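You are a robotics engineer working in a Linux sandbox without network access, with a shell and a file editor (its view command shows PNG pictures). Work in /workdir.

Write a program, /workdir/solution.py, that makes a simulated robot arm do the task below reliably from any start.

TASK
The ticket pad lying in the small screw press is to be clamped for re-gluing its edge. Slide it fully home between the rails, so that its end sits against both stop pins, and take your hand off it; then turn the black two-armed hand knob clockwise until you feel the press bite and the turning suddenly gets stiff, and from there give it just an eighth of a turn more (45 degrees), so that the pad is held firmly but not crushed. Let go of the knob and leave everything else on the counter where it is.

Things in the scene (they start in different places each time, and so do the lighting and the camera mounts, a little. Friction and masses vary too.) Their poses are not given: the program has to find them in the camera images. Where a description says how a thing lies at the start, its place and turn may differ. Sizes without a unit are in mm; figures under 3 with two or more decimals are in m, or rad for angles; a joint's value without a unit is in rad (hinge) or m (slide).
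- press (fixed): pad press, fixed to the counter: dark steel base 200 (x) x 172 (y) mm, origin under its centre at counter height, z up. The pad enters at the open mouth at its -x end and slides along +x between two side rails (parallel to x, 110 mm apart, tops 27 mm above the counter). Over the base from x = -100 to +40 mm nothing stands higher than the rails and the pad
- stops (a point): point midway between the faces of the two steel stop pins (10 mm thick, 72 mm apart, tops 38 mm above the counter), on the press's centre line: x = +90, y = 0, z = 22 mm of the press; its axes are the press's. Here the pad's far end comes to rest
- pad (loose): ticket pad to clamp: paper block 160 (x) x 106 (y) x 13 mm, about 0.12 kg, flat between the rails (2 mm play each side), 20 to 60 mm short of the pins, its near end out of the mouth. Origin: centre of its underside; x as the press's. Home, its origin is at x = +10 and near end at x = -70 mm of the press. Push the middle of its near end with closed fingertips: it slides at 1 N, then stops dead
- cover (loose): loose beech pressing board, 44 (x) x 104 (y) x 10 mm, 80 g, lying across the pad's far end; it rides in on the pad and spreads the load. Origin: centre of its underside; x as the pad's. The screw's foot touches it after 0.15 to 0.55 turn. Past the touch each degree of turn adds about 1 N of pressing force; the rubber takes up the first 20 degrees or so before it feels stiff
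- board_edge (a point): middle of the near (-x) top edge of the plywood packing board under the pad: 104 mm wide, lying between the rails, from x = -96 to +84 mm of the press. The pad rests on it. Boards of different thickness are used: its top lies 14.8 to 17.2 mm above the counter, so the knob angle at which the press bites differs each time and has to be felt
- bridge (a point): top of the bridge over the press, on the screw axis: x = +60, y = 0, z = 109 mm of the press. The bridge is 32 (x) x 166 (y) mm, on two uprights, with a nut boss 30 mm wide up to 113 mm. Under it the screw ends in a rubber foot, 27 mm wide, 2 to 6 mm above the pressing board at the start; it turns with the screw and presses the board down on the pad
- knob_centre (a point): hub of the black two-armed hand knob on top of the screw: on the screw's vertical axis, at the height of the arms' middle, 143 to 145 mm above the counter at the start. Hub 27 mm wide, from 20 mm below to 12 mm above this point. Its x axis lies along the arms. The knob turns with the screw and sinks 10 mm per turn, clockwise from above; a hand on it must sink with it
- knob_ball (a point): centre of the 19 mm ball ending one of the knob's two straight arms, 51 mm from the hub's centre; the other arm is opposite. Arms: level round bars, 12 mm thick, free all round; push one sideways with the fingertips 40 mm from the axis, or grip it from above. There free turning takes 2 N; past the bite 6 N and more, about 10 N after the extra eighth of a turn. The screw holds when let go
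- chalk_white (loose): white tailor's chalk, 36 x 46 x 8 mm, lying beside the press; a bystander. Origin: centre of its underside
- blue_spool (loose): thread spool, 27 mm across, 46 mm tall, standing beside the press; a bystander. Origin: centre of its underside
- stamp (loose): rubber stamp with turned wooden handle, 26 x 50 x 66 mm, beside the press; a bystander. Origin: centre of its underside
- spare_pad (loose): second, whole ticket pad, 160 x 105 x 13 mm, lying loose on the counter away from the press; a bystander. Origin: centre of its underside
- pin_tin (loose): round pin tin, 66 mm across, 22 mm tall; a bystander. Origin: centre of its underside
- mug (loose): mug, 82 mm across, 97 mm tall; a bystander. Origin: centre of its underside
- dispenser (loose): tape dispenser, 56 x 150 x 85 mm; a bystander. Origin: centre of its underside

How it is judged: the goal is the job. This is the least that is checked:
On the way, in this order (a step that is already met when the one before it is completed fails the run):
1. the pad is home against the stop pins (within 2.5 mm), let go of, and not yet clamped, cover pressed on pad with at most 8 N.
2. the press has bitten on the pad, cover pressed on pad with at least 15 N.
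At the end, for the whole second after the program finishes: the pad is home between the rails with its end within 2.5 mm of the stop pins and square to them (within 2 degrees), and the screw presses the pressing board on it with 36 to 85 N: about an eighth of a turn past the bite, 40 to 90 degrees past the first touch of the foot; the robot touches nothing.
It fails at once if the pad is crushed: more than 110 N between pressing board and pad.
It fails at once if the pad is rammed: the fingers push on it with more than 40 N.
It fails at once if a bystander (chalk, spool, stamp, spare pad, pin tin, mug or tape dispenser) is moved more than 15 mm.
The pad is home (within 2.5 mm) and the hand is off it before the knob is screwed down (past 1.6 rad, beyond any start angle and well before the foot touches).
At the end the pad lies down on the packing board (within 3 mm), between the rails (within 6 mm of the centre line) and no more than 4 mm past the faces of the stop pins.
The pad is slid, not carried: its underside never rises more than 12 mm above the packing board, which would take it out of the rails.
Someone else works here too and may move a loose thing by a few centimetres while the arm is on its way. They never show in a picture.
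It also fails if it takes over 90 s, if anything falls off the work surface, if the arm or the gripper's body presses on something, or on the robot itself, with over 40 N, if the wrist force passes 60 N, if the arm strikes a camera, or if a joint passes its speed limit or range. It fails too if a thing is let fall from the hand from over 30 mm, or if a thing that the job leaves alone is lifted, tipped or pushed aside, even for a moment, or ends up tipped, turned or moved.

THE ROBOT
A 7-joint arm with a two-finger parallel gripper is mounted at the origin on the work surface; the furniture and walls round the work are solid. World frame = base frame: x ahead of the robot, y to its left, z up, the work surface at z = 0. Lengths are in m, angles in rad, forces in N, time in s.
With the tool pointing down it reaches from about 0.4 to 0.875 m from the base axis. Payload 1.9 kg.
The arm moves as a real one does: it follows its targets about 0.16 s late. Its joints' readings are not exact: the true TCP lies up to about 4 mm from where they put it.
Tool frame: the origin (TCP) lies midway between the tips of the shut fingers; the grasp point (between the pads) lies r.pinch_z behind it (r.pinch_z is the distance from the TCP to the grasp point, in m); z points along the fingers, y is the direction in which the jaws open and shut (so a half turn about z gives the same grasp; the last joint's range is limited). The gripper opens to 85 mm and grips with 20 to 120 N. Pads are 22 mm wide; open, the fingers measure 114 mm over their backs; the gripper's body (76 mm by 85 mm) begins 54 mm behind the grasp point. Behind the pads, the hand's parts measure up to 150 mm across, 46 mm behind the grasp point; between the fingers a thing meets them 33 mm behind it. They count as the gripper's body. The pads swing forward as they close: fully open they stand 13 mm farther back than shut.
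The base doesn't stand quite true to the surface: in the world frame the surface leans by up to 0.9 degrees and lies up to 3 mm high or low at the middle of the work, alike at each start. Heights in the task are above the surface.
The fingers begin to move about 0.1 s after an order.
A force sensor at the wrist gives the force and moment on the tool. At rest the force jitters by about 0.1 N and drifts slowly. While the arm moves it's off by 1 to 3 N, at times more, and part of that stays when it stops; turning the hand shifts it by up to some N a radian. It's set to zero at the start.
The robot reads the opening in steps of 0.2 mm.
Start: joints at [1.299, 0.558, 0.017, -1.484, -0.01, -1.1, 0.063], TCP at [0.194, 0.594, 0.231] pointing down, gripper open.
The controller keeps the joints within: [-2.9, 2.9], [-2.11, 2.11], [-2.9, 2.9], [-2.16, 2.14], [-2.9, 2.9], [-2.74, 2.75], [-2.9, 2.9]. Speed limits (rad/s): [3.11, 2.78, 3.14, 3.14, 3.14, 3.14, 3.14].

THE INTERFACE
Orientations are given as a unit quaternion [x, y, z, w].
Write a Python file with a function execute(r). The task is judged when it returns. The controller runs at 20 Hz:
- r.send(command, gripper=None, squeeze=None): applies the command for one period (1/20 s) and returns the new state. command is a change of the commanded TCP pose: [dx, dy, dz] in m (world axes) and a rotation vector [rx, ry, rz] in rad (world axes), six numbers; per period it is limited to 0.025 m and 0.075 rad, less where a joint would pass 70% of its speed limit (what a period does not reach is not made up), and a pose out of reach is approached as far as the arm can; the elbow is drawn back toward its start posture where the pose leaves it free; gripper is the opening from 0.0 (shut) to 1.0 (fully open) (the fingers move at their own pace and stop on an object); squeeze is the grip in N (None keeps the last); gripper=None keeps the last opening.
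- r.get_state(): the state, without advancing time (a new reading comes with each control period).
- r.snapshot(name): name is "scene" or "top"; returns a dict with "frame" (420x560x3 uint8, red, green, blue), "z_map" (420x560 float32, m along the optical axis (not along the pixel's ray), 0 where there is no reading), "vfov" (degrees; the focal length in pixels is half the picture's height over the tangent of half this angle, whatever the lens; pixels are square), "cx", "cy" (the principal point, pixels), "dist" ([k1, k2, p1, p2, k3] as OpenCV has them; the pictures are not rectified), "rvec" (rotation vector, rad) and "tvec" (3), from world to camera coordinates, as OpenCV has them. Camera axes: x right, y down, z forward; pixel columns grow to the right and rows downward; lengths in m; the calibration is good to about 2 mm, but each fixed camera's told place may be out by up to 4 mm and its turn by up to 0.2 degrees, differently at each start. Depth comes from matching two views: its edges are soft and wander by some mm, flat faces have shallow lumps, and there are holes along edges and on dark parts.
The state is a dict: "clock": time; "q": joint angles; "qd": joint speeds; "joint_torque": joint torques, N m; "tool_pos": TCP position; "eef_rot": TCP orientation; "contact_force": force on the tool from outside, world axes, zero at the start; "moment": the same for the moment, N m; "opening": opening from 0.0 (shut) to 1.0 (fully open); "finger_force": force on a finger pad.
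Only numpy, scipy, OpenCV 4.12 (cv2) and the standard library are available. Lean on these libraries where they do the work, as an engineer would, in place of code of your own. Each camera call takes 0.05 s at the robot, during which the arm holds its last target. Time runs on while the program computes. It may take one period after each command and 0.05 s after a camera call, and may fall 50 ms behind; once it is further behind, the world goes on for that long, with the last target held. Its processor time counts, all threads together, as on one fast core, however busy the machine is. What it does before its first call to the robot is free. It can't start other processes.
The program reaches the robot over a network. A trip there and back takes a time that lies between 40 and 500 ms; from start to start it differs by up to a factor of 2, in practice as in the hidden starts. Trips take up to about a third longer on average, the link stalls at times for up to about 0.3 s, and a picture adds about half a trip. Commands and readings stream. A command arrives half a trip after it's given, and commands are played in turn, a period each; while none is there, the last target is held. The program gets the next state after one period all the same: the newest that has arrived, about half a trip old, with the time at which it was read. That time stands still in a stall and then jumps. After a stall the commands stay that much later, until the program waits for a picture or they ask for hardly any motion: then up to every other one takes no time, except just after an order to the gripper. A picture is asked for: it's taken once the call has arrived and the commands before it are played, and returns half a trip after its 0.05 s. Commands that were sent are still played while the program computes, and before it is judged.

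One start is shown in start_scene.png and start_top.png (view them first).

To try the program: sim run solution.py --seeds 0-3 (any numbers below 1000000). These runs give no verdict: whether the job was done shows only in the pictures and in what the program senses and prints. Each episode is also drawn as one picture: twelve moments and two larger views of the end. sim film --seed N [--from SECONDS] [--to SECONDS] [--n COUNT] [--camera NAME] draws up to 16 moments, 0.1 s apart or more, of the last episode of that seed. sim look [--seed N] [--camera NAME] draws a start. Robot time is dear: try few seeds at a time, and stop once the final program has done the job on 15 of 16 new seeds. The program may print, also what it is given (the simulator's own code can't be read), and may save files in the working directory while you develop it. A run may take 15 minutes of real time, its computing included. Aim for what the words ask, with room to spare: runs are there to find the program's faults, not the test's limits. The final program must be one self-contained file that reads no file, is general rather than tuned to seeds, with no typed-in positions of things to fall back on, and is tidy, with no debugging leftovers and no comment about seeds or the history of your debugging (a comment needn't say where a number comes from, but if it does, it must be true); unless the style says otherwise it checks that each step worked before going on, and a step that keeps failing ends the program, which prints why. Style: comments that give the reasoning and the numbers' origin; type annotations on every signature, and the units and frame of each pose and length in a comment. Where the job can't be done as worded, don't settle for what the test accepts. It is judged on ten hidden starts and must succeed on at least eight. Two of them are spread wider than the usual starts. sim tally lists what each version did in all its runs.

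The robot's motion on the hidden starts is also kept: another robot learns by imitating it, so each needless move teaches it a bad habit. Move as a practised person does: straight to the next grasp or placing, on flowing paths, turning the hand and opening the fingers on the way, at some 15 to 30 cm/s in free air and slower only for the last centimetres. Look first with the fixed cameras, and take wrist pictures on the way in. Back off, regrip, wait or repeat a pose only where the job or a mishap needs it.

View /workdir/start_scene.png

View /workdir/start_top.png

```bash
cd /workdir; ls -la; sim --help; sim run --help; sim look --help; sim film --help; python3 -c "import matplotlib" ; nproc
```

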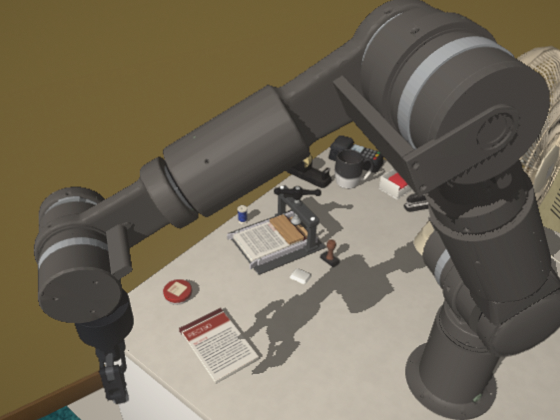

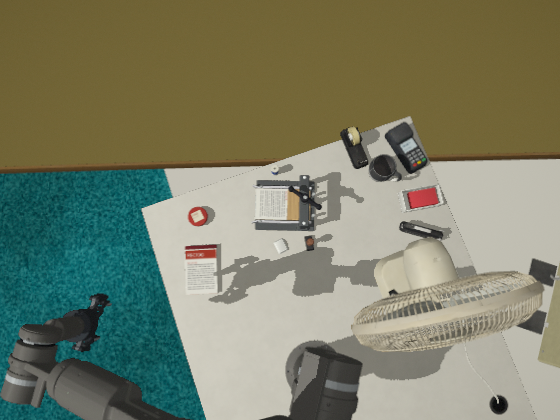

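```text
total 600
drwxr-xr-x  3 agent agent   4096 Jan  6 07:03 .
drwxr-xr-x 23 root  root    4096 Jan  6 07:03 ..
drwxr-xr-x  2 agent agent   4096 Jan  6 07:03 pics
-rw-r--r--  1 agent agent 285563 Jan  1  1970 start_scene.png
-rw-r--r--  1 agent agent 314325 Jan  1  1970 start_top.png
usage: sim [-h] {run,look,film,tally} ...

positional arguments:
  {run,look,film,tally}

options:
  -h, --help            show this help message and exit
usage: sim run [-h] [--seeds SEEDS] [--film] program

positional arguments:
  program

options:
  -h, --help     show this help message and exit
  --seeds SEEDS
  --film
usage: sim look [-h] [--seed SEED] [--camera CAMERA]

options:
  -h, --help       show this help message and exit
  --seed SEED
  --camera CAMERA
usage: sim film [-h] [--seed SEED] [--from START] [--to STOP] [--n N]
                [--camera CAMERA]

options:
  -h, --help       show this help message and exit
  --seed SEED
  --from START
  --to STOP
  --n N
  --camera CAMERA
4
Traceback (most recent call last):
  File "<string>", line 1, in <module>
    import matplotlib
ModuleNotFoundError: No module named 'matplotlib'
```

```bash
cd /workdir; for s in 1 2 3; do sim look --seed $s; done; ls pics; python3 -V; python3 -c "import cv2,scipy,numpy;print(cv2.__version__,scipy.__version__,numpy.__version__)"; sim tally
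```

```text
picture: /workdir/pics/look_1.png
picture: /workdir/pics/look_2.png
picture: /workdir/pics/look_3.png
look_1.png
look_2.png
look_3.png
Python 3.13.15
4.12.0 1.16.1 2.3.5
no runs yet
```

View /workdir/pics/look_1.png

View /workdir/pics/look_2.png

View /workdir/pics/look_3.png

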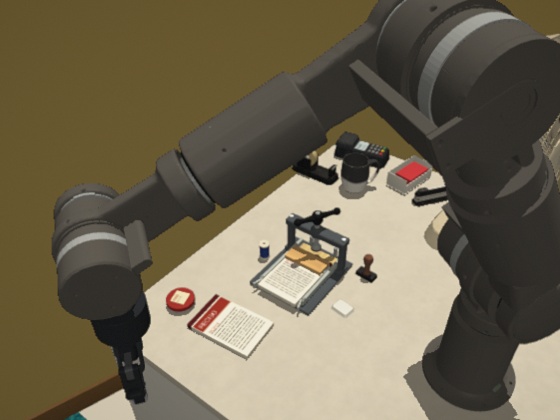

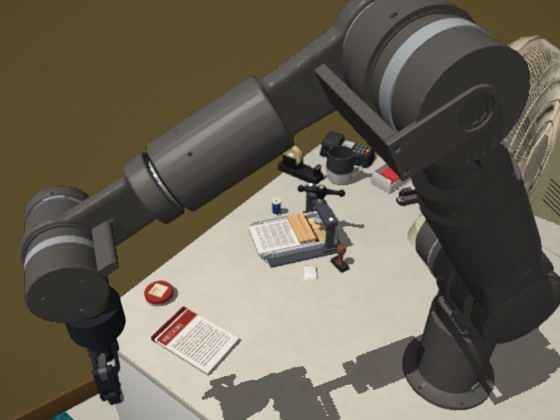

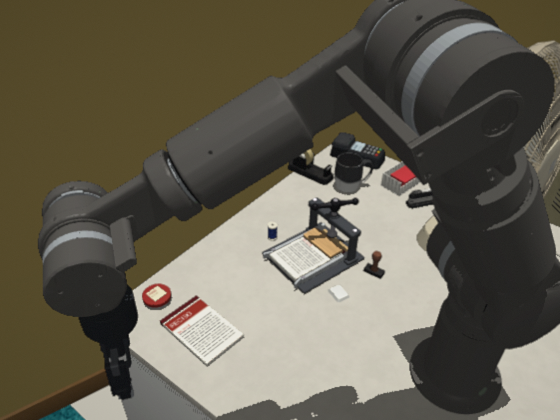

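```bash
cd /workdir; mkdir -p data; cat > cap.py <<'E'
import numpy as np, pickle, os, time
def execute(r):
    d={'state':r.get_state(),'pinch':r.pinch_z}
    for k in range(2):
        for n in('top','scene'):
            d[n+str(k)]=r.snapshot(n)
            print(n,r.get_state()['clock'])
    i=len(os.listdir('/workdir/data'))
    pickle.dump(d,open(f'/workdir/data/c{i}.pkl','wb'))
    print(i,d['state'],d['pinch'],[a for a in dir(r) if a[0]!='_'])
    for n in('top0','scene0'): print({k:v for k,v in d[n].items() if k not in('frame','z_map')})
E
time sim run cap.py --seeds 0-5; ls data pics
```

```text
seed 0: ran (2.69 s)
  peaks (forces smoothed over 0.04 s; joint_speed as a share of its limit): {'wrist_N': 0.11, 'joint_speed': 0.0}
  printed:
    top 0.2583
    scene 0.6
    top 0.9333
    scene 1.2917
    3 {'clock': 0.0, 'q': array([ 1.29918108,  0.55884976,  0.01742343, -1.48482205, -0.0102084 ,
           -1.0996473 ,  0.06263337]), 'qd': array([-0.00187502, -0.00072112, -0.00131921,  0.00035101,  0.00084085,
            0.00220534,  0.0002116 ]), 'joint_torque': array([ 2.22324336e-02, -7.70630108e+01, -2.34742411e+00,  1.98689955e+01,
           -7.16939772e-01,  1.28400019e-02,  1.36667580e-02]), 'tool_pos': array([0.19334036, 0.59398663, 0.23042186]), 'eef_rot': array([ 8.09208267e-01,  5.87521324e-01, -6.78247558e-04,  4.63688187e-04]), 'contact_force': array([0., 0., 0.]), 'moment': array([-0.00203562, -0.00131672, -0.0030619 ]), 'finger_force': 0.0, 'opening': 1.0008196721311475} 0.0187 ['Unreachable', 'get_state', 'pinch_z', 'send', 'snapshot']
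    {'vfov': 52.88501030440039, 'cx': 277.75740442065546, 'cy': 209.53346831639863, 'dist': array([-0.03854719,  0.        ,  0.        ,  0.        ,  0.        ]), 'rvec': array([ 2.14209784, -2.13159065,  0.19351608]), 'tvec': array([0.09636106, 0.52558348, 1.33233015])}
    {'vfov': 42.94011882941731, 'cx': 283.07072382126063, 'cy': 215.86572458425584, 'dist': array([-0.02184091,  0.        ,  0.        ,  0.        ,  0.        ]), 'rvec': array([ 1.12241349, -2.27162492,  1.05937596]), 'tvec': array([0.34707782, 0.29375518, 1.09485221])}
seed 1: ran (2.15 s)
  peaks (forces smoothed over 0.04 s; joint_speed as a share of its limit): {'wrist_N': 0.11, 'joint_speed': 0.0}
  printed:
    top 0.1583
    scene 0.3833
    top 0.5917
    scene 0.8
    1 {'clock': 0.0, 'q': array([ 1.29920252,  0.55886941,  0.01739353, -1.4848434 , -0.01020235,
           -1.09959059,  0.06259099]), 'qd': array([-0.00163215, -0.00010432,  0.0018495 ,  0.00178782,  0.00104934,
            0.00094466,  0.00068742]), 'joint_torque': array([ 2.42309303e-02, -7.70481401e+01, -2.34027522e+00,  1.98866975e+01,
           -7.03693130e-01,  1.85513975e-02,  1.34339226e-02]), 'tool_pos': array([0.19334283, 0.59398968, 0.23040362]), 'eef_rot': array([ 8.09197729e-01,  5.87535849e-01, -6.69138565e-04,  4.62607296e-04]), 'contact_force': array([0., 0., 0.]), 'moment': array([ 0.00302151, -0.00691308,  0.00204531]), 'finger_force': 0.0, 'opening': 1.0008196721311475} 0.0187 ['Unreachable', 'get_state', 'pinch_z', 'send', 'snapshot']
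    {'vfov': 52.88501030440039, 'cx': 277.75740442065546, 'cy': 209.53346831639863, 'dist': array([-0.03854719,  0.        ,  0.        ,  0.        ,  0.        ]), 'rvec': array([ 2.13258066, -2.17181747,  0.17318342]), 'tvec': array([0.08780385, 0.49232228, 1.34222355])}
    {'vfov': 42.94011882941731, 'cx': 283.07072382126063, 'cy': 215.86572458425584, 'dist': array([-0.02184091,  0.        ,  0.        ,  0.        ,  0.        ]), 'rvec': array([ 1.17602638, -2.2409477 ,  1.06066909]), 'tvec': array([0.38044586, 0.31513768, 1.08806937])}
seed 2: ran (2.12 s)
  peaks (forces smoothed over 0.04 s; joint_speed as a share of its limit): {'wrist_N': 0.11, 'joint_speed': 0.0}
  printed:
    top 0.15
    scene 0.3417
    top 0.55
    scene 0.7667
    0 {'clock': 0.0, 'q': array([ 1.29923138,  0.55887015,  0.01740732, -1.48482405, -0.01022567,
           -1.09957339,  0.06260528]), 'qd': array([ 8.21168770e-04,  5.58346086e-04,  1.05160184e-03, -8.59803585e-04,
            8.44307958e-04,  9.72132458e-05,  1.74024863e-04]), 'joint_torque': array([ 2.19641602e-02, -7.70617897e+01, -2.36250068e+00,  1.98688333e+01,
           -7.12865782e-01,  1.38492560e-02, -2.41826935e-03]), 'tool_pos': array([0.19332906, 0.59401226, 0.23041023]), 'eef_rot': array([ 8.09186961e-01,  5.87550705e-01, -6.50956406e-04,  4.56394205e-04]), 'contact_force': array([0., 0., 0.]), 'moment': array([ 0.00076096,  0.00396997, -0.00216219]), 'finger_force': 0.0, 'opening': 1.0008196721311475} 0.0187 ['Unreachable', 'get_state', 'pinch_z', 'send', 'snapshot']
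    {'vfov': 52.88501030440039, 'cx': 277.75740442065546, 'cy': 209.53346831639863, 'dist': array([-0.03854719,  0.        ,  0.        ,  0.        ,  0.        ]), 'rvec': array([ 2.10581313, -2.16712887,  0.18048984]), 'tvec': array([0.10100683, 0.50600287, 1.36038747])}
    {'vfov': 42.94011882941731, 'cx': 283.07072382126063, 'cy': 215.86572458425584, 'dist': array([-0.02184091,  0.        ,  0.        ,  0.        ,  0.        ]), 'rvec': array([ 1.17381015, -2.25221752,  1.06408816]), 'tvec': array([0.34266145, 0.31177644, 1.10038076])}
seed 3: ran (2.38 s)
  peaks (forces smoothed over 0.04 s; joint_speed as a share of its limit): {'wrist_N': 0.11, 'joint_speed': 0.0}
  printed:
    top 0.1917
    scene 0.4667
    top 0.7333
    scene 1.0
    2 {'clock': 0.0, 'q': array([ 1.29921058,  0.55886629,  0.01738591, -1.48482649, -0.01017349,
           -1.09960189,  0.06261204]), 'qd': array([-4.57757192e-05,  8.86135998e-04, -2.71479025e-04, -4.73103766e-04,
            3.96555108e-05, -1.32658034e-03, -4.25636767e-05]), 'joint_torque': array([ 3.70618102e-02, -7.70554394e+01, -2.35473684e+00,  1.98552526e+01,
           -7.13252393e-01,  2.24805910e-02,  1.65375040e-02]), 'tool_pos': array([0.19333516, 0.59399562, 0.23041061]), 'eef_rot': array([ 8.09207345e-01,  5.87522609e-01, -6.72652847e-04,  4.51564740e-04]), 'contact_force': array([0., 0., 0.]), 'moment': array([-0.00201095, -0.00279558, -0.00427493]), 'finger_force': 0.0, 'opening': 1.0008196721311475} 0.0187 ['Unreachable', 'get_state', 'pinch_z', 'send', 'snapshot']
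    {'vfov': 52.88501030440039, 'cx': 277.75740442065546, 'cy': 209.53346831639863, 'dist': array([-0.03854719,  0.        ,  0.        ,  0.        ,  0.        ]), 'rvec': array([ 2.13001117, -2.15631526,  0.16794362]), 'tvec': array([0.09418116, 0.50575631, 1.35931534])}
    {'vfov': 42.94011882941731, 'cx': 283.07072382126063, 'cy': 215.86572458425584, 'dist': array([-0.02184091,  0.        ,  0.        ,  0.        ,  0.        ]), 'rvec': array([ 1.20959837, -2.23568329,  1.07115271]), 'tvec': array([0.35510978, 0.32744273, 1.09951515])}
seed 4: ran (2.44 s)
  peaks (forces smoothed over 0.04 s; joint_speed as a share of its limit): {'wrist_N': 0.11, 'joint_speed': 0.0}
  printed:
    top 0.2083
    scene 0.4833
    top 0.7667
    scene 1.0667
    5 {'clock': 0.0, 'q': array([ 1.29920757,  0.55887031,  0.01740127, -1.4848093 , -0.01019787,
           -1.09960335,  0.06256552]), 'qd': array([-6.94362316e-04, -7.70810826e-04, -7.06203060e-04,  7.42714962e-04,
            6.76644832e-04, -6.48722652e-04, -4.68699228e-05]), 'joint_torque': array([ 2.73007739e-02, -7.70738246e+01, -2.36017108e+00,  1.98715605e+01,
           -7.20017265e-01,  3.34262471e-02, -6.02069772e-03]), 'tool_pos': array([0.19333795, 0.59400528, 0.23041437]), 'eef_rot': array([ 8.09187528e-01,  5.87549912e-01, -6.63764890e-04,  4.53007468e-04]), 'contact_force': array([0., 0., 0.]), 'moment': array([ 0.00794033, -0.00570308,  0.00852701]), 'finger_force': 0.0, 'opening': 1.0008196721311475} 0.0187 ['Unreachable', 'get_state', 'pinch_z', 'send', 'snapshot']
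    {'vfov': 52.88501030440039, 'cx': 277.75740442065546, 'cy': 209.53346831639863, 'dist': array([-0.03854719,  0.        ,  0.        ,  0.        ,  0.        ]), 'rvec': array([ 2.10517929, -2.16983745,  0.20054373]), 'tvec': array([0.0918083 , 0.52800357, 1.32595389])}
    {'vfov': 42.94011882941731, 'cx': 283.07072382126063, 'cy': 215.86572458425584, 'dist': array([-0.02184091,  0.        ,  0.        ,  0.        ,  0.        ]), 'rvec': array([ 1.17431542, -2.26195768,  1.06318155]), 'tvec': array([0.36299309, 0.31544565, 1.11383627])}
seed 5: ran (2.46 s)
  peaks (forces smoothed over 0.04 s; joint_speed as a share of its limit): {'wrist_N': 0.11, 'joint_speed': 0.0}
  printed:
    top 0.2083
    scene 0.4917
    top 0.775
    scene 1.0833
    4 {'clock': 0.0, 'q': array([ 1.2992122 ,  0.55884758,  0.01739569, -1.48485919, -0.0101938 ,
           -1.09963029,  0.06255902]), 'qd': array([-0.00102879, -0.00150551,  0.00056133,  0.00032512,  0.00077174,
           -0.00241075, -0.00100981]), 'joint_torque': array([ 3.35033110e-02, -7.70774365e+01, -2.34654184e+00,  1.98484077e+01,
           -7.22700720e-01,  1.01561385e-02,  1.97352711e-02]), 'tool_pos': array([0.19332869, 0.59397394, 0.23041116]), 'eef_rot': array([ 8.09186041e-01,  5.87551922e-01, -6.84786513e-04,  4.70074221e-04]), 'contact_force': array([0., 0., 0.]), 'moment': array([-0.00067105,  0.00179619,  0.00287931]), 'finger_force': 0.0, 'opening': 1.0008196721311475} 0.0187 ['Unreachable', 'get_state', 'pinch_z', 'send', 'snapshot']
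    {'vfov': 52.88501030440039, 'cx': 277.75740442065546, 'cy': 209.53346831639863, 'dist': array([-0.03854719,  0.        ,  0.        ,  0.        ,  0.        ]), 'rvec': array([ 2.11438366, -2.15177364,  0.20107319]), 'tvec': array([0.09232791, 0.5151526 , 1.35638611])}
    {'vfov': 42.94011882941731, 'cx': 283.07072382126063, 'cy': 215.86572458425584, 'dist': array([-0.02184091,  0.        ,  0.        ,  0.        ,  0.        ]), 'rvec': array([ 1.15394369, -2.2264279 ,  1.08305954]), 'tvec': array([0.38299658, 0.32841826, 1.08913999])}
6 run
data:
c0.pkl
c1.pkl
c2.pkl
c3.pkl
c4.pkl
c5.pkl

pics:
look_1.png
look_2.png
look_3.png

real	0m22.235s
user	0m0.040s
sys	0m0.014s
```

```bash
cd /workdir; cat > viz.py <<'E'
import numpy as np,cv2,pickle
def K(s):
    f=210/np.tan(np.radians(s['vfov']/2)); return np.array([[f,0,s['cx']],[0,f,s['cy']],[0,0,1]])
def cloud(s):
    v,u=np.mgrid[:420,:560]
    n=cv2.undistortPoints(np.stack([u,v],-1).reshape(-1,1,2).astype(float),K(s),s['dist']).reshape(420,560,2)
    z=s['z_map'];P=np.dstack([n*z[...,None],z]);R=cv2.Rodrigues(s['rvec'])[0]
    W=(P-s['tvec'])@R;W[z==0]=np.nan;return W
def proj(s,P): return cv2.projectPoints(np.asarray(P,float).reshape(-1,3),s['rvec'],s['tvec'],K(s),s['dist'])[0].reshape(-1,2)
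if __name__=='__main__':
  for i in (3,1):
    d=pickle.load(open(f'data/c{i}.pkl','rb'));rows=[]
    for n,c in(('top0',(285,205)),('scene0',(290,240))):
        s=d[n];W=cloud(s);R=cv2.Rodrigues(s['rvec'])[0];print(-R.T@s['tvec'])
        h=cv2.applyColorMap(np.clip((np.nan_to_num(W[...,2])+.01)/.18*255,0,255).astype('u1'),cv2.COLORMAP_TURBO);h[np.isnan(W[...,2])]=0
        sl=np.s_[c[1]-70:c[1]+70,c[0]-75:c[0]+75]
        rows.append(np.hstack([cv2.resize(s['frame'][...,::-1][sl],None,fx=5,fy=5,interpolation=cv2.INTER_CUBIC),cv2.resize(h[sl],None,fx=5,fy=5,interpolation=0)]))
        print(W[c[1],c[0]])
    cv2.imwrite(f'pics/v{i}.png',np.vstack(rows))
E
python3 viz.py
```

View /workdir/pics/v3.png

View /workdir/pics/v1.png

```text
[0.29132348 0.11216909 1.40113376]
[0.54479869 0.0746711  0.01975495]
[-0.32443426  0.66123971  0.92895691]
[ 0.49482457  0.0392966  -0.00209847]
[0.29357398 0.10070064 1.39833061]
[ 0.51502689  0.05344237 -0.00653153]
[-0.30912953  0.67907663  0.93340218]
[0.50493621 0.09205362 0.0300005 ]
```

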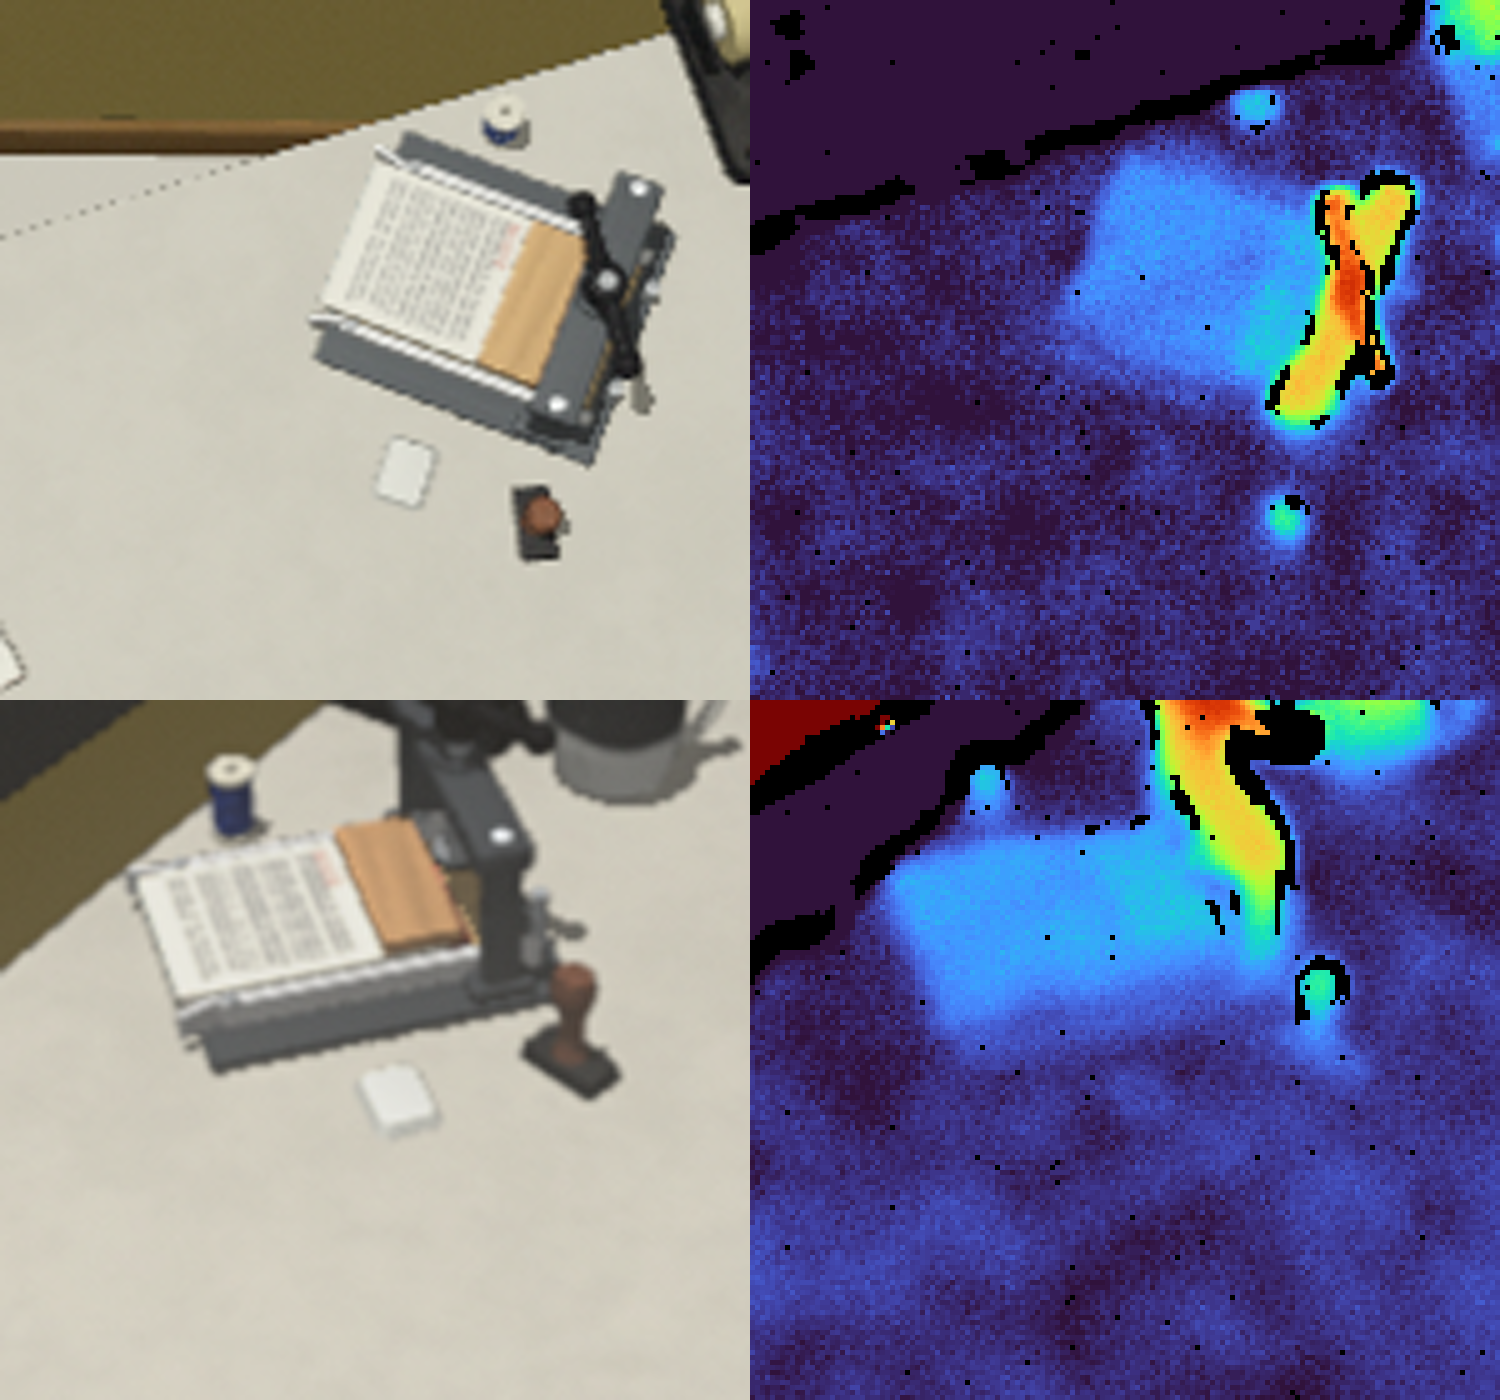

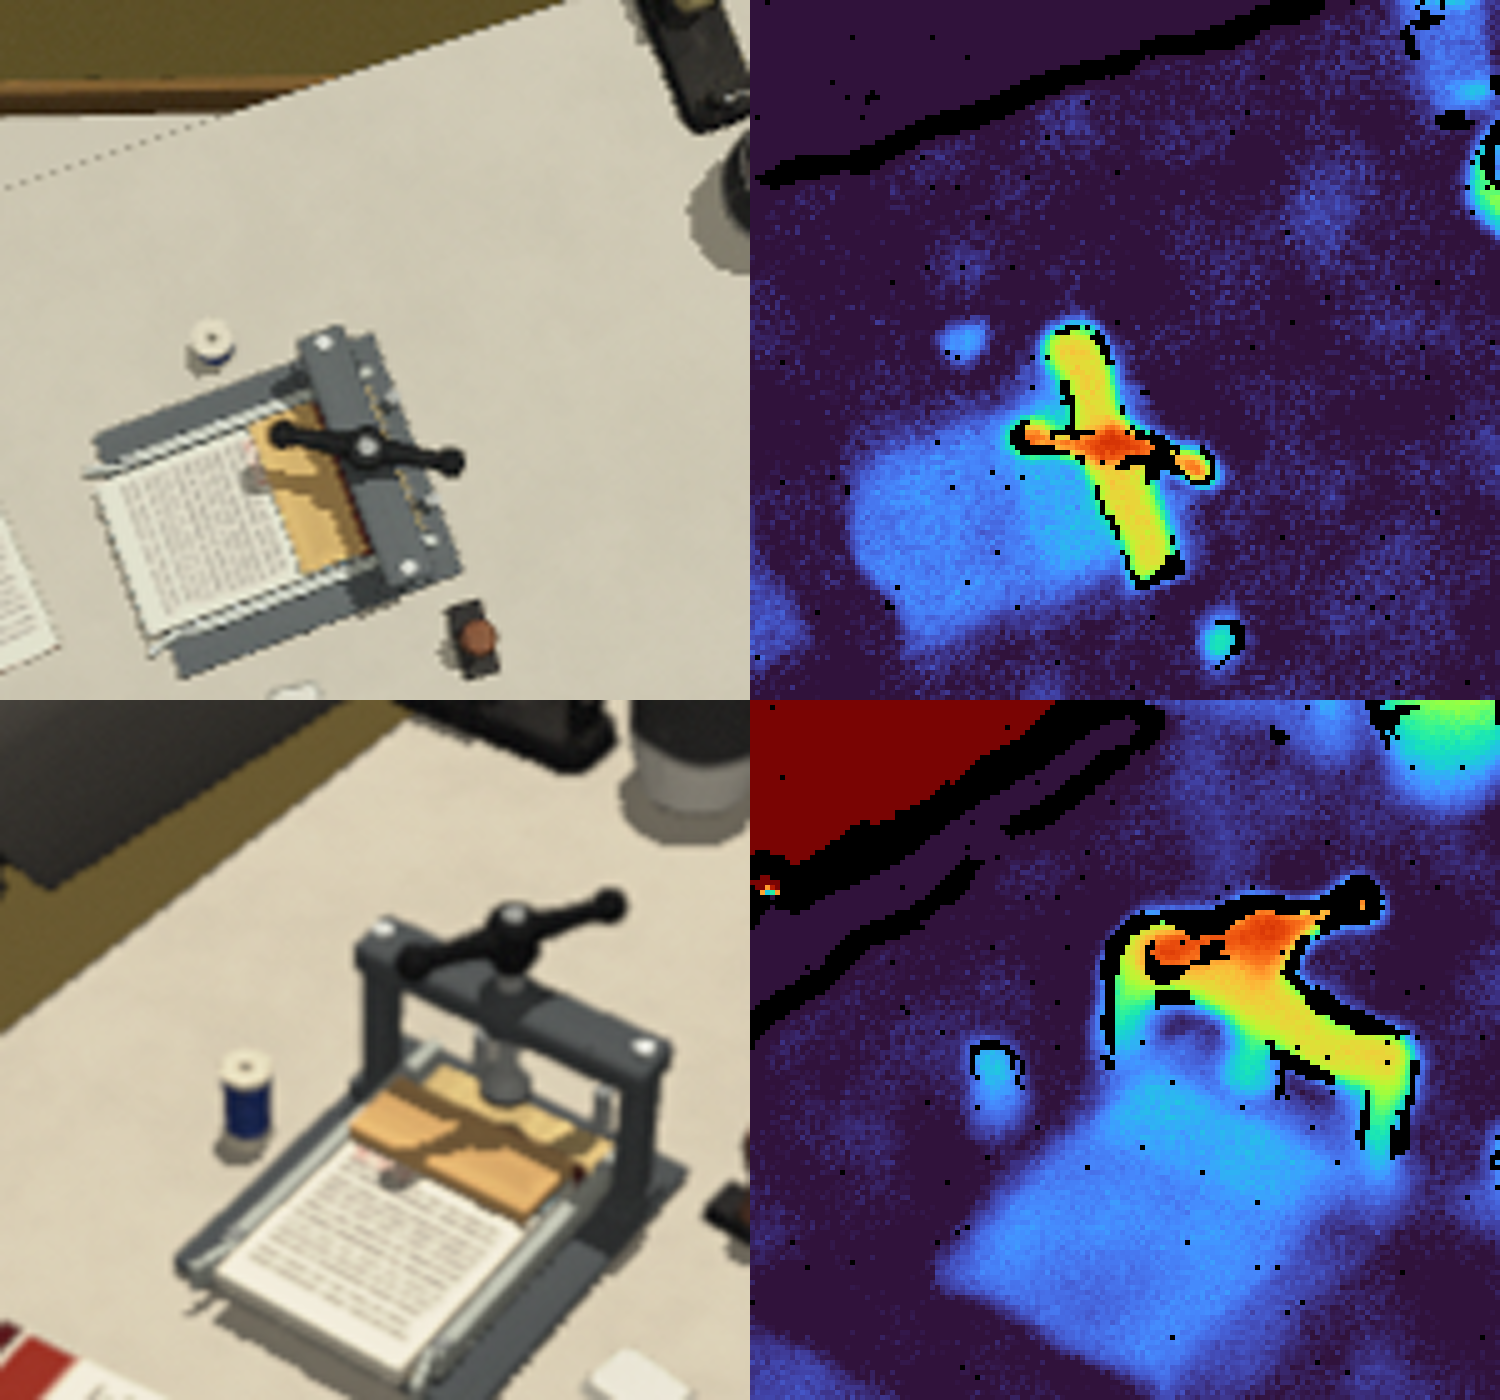

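```bash
cd /workdir; cat > p1.py <<'E'
import numpy as np,cv2,pickle,glob,time
from viz import *
from scipy.optimize import least_squares
def plane(W):
    P=W[::3,::3].reshape(-1,3);P=P[np.isfinite(P[:,2])]
    P=P[(abs(P[:,2])<.025)&(np.hypot(P[:,0],P[:,1])<.9)&(P[:,0]>.15)]
    A=np.c_[P[:,0]-.55,P[:,1],np.ones(len(P))];c=np.array([0,0,np.median(P[:,2])])
    for t in(.012,.008,.006,.005,.005):
        m=abs(A@c-P[:,2])<t;c=np.linalg.lstsq(A[m],P[m,2],rcond=None)[0]
    return c
def coarse(W,c):
    P=W.reshape(-1,3);P=P[np.isfinite(P[:,2])];h=P[:,2]-(c[0]*(P[:,0]-.55)+c[1]*P[:,1]+c[2])
    g=.005;ij=np.round((P[:,:2]+1.2)/g).astype(int);m=(ij>=0).all(1)&(ij<480).all(1)&(h>-.03)&(h<.2)
    H=np.full((480,480),-1.);np.maximum.at(H,tuple(ij[m].T),h[m])
    cand=np.argwhere((H>.135)&(H<.17))*g-1.2;rr=np.hypot(*cand.T);cand=cand[(rr>.3)&(rr<.95)]
    def grid(xs,ys):return np.array([(x,y) for x in xs for y in ys])
    parts=[(grid([-.008,0,.008],np.linspace(-.07,.07,11)),.09,.165),(grid(np.linspace(-.135,-.07,5),np.linspace(-.04,.04,5)),.018,.05),(grid([-.03,.03],[-.075,-.065,.065,.075]),-2,.06)]
    ya=np.radians(np.arange(0,360,5));S=0
    for q,lo,hi in parts:
        o=np.stack([np.outer(np.cos(ya),q[:,0])-np.outer(np.sin(ya),q[:,1]),np.outer(np.sin(ya),q[:,0])+np.outer(np.cos(ya),q[:,1])],-1)
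        k=np.round((cand[:,None,None]+o+1.2)/g).astype(int);v=H[k[...,0],k[...,1]];S=S+((v>lo)&(v<hi)).mean(-1)
    i,j=np.unravel_index(S.argmax(),S.shape);return cand[i],ya[j],S.max(),len(cand)
if __name__=='__main__':
  rows=[]
  for f in sorted(glob.glob('data/c*.pkl')):
    d=pickle.load(open(f,'rb'));row=[]
    cs={n:plane(cloud(d[n])) for n in('top0','scene0')}
    t=time.time();p,ya,S,n=coarse(cloud(d['top0']),cs['top0']);print(f,np.round(cs['top0']*1e3,1),np.round(cs['scene0']*1e3,1),p,np.degrees(ya),S,n,time.time()-t)
    for n in cs:
      for z in(.109,.029):
        y,x=np.mgrid[.12:-.12:-.00075,-.22:.08:.00075]
        X=p[0]+x*np.cos(ya)-y*np.sin(ya);Y=p[1]+x*np.sin(ya)+y*np.cos(ya);c=cs[n]
        uv=proj(d[n],np.dstack([X,Y,z+c[0]*(X-.55)+c[1]*Y+c[2]])).reshape(*x.shape,2).astype('f4')
        row.append(cv2.remap(d[n]['frame'][...,::-1],uv,None,cv2.INTER_CUBIC))
    rows.append(np.hstack(row))
  cv2.imwrite('pics/r.png',np.vstack(rows))
E
python3 p1.py
```

View /workdir/pics/r.png

```text
data/c0.pkl [ 2.  -7.7 -4.9] [ 6.3 -5.1 -6.5] [ 0.49  -0.035] 250.00000000000003 2.9696969696969697 94 0.1034853458404541
data/c1.pkl [-0.3 -5.4 -8.9] [ 3.4 -5.4 -8.4] [0.44  0.065] 290.0 3.0 115 0.08461213111877441
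data/c2.pkl [ -0.6 -10.6   0.4] [  0.8 -14.    3.4] [ 0.45  -0.025] 275.0 2.9696969696969697 108 0.07924866676330566
data/c3.pkl [ 1.7 -7.2 -4.8] [-1.1 -5.5 -2.2] [ 0.575 -0.065] 245.00000000000003 2.9393939393939394 109 0.07983732223510742
data/c4.pkl [ 1.1 -8.7 -6.9] [ -0.4 -10.8  -3.5] [ 0.515 -0.065] 260.0 2.9696969696969697 128 0.089813232421875
data/c5.pkl [ 1.5 -9.4 -3.4] [  1.4 -10.3  -0.8] [ 0.545 -0.085] 250.00000000000003 2.9696969696969697 105 0.08049130439758301
```

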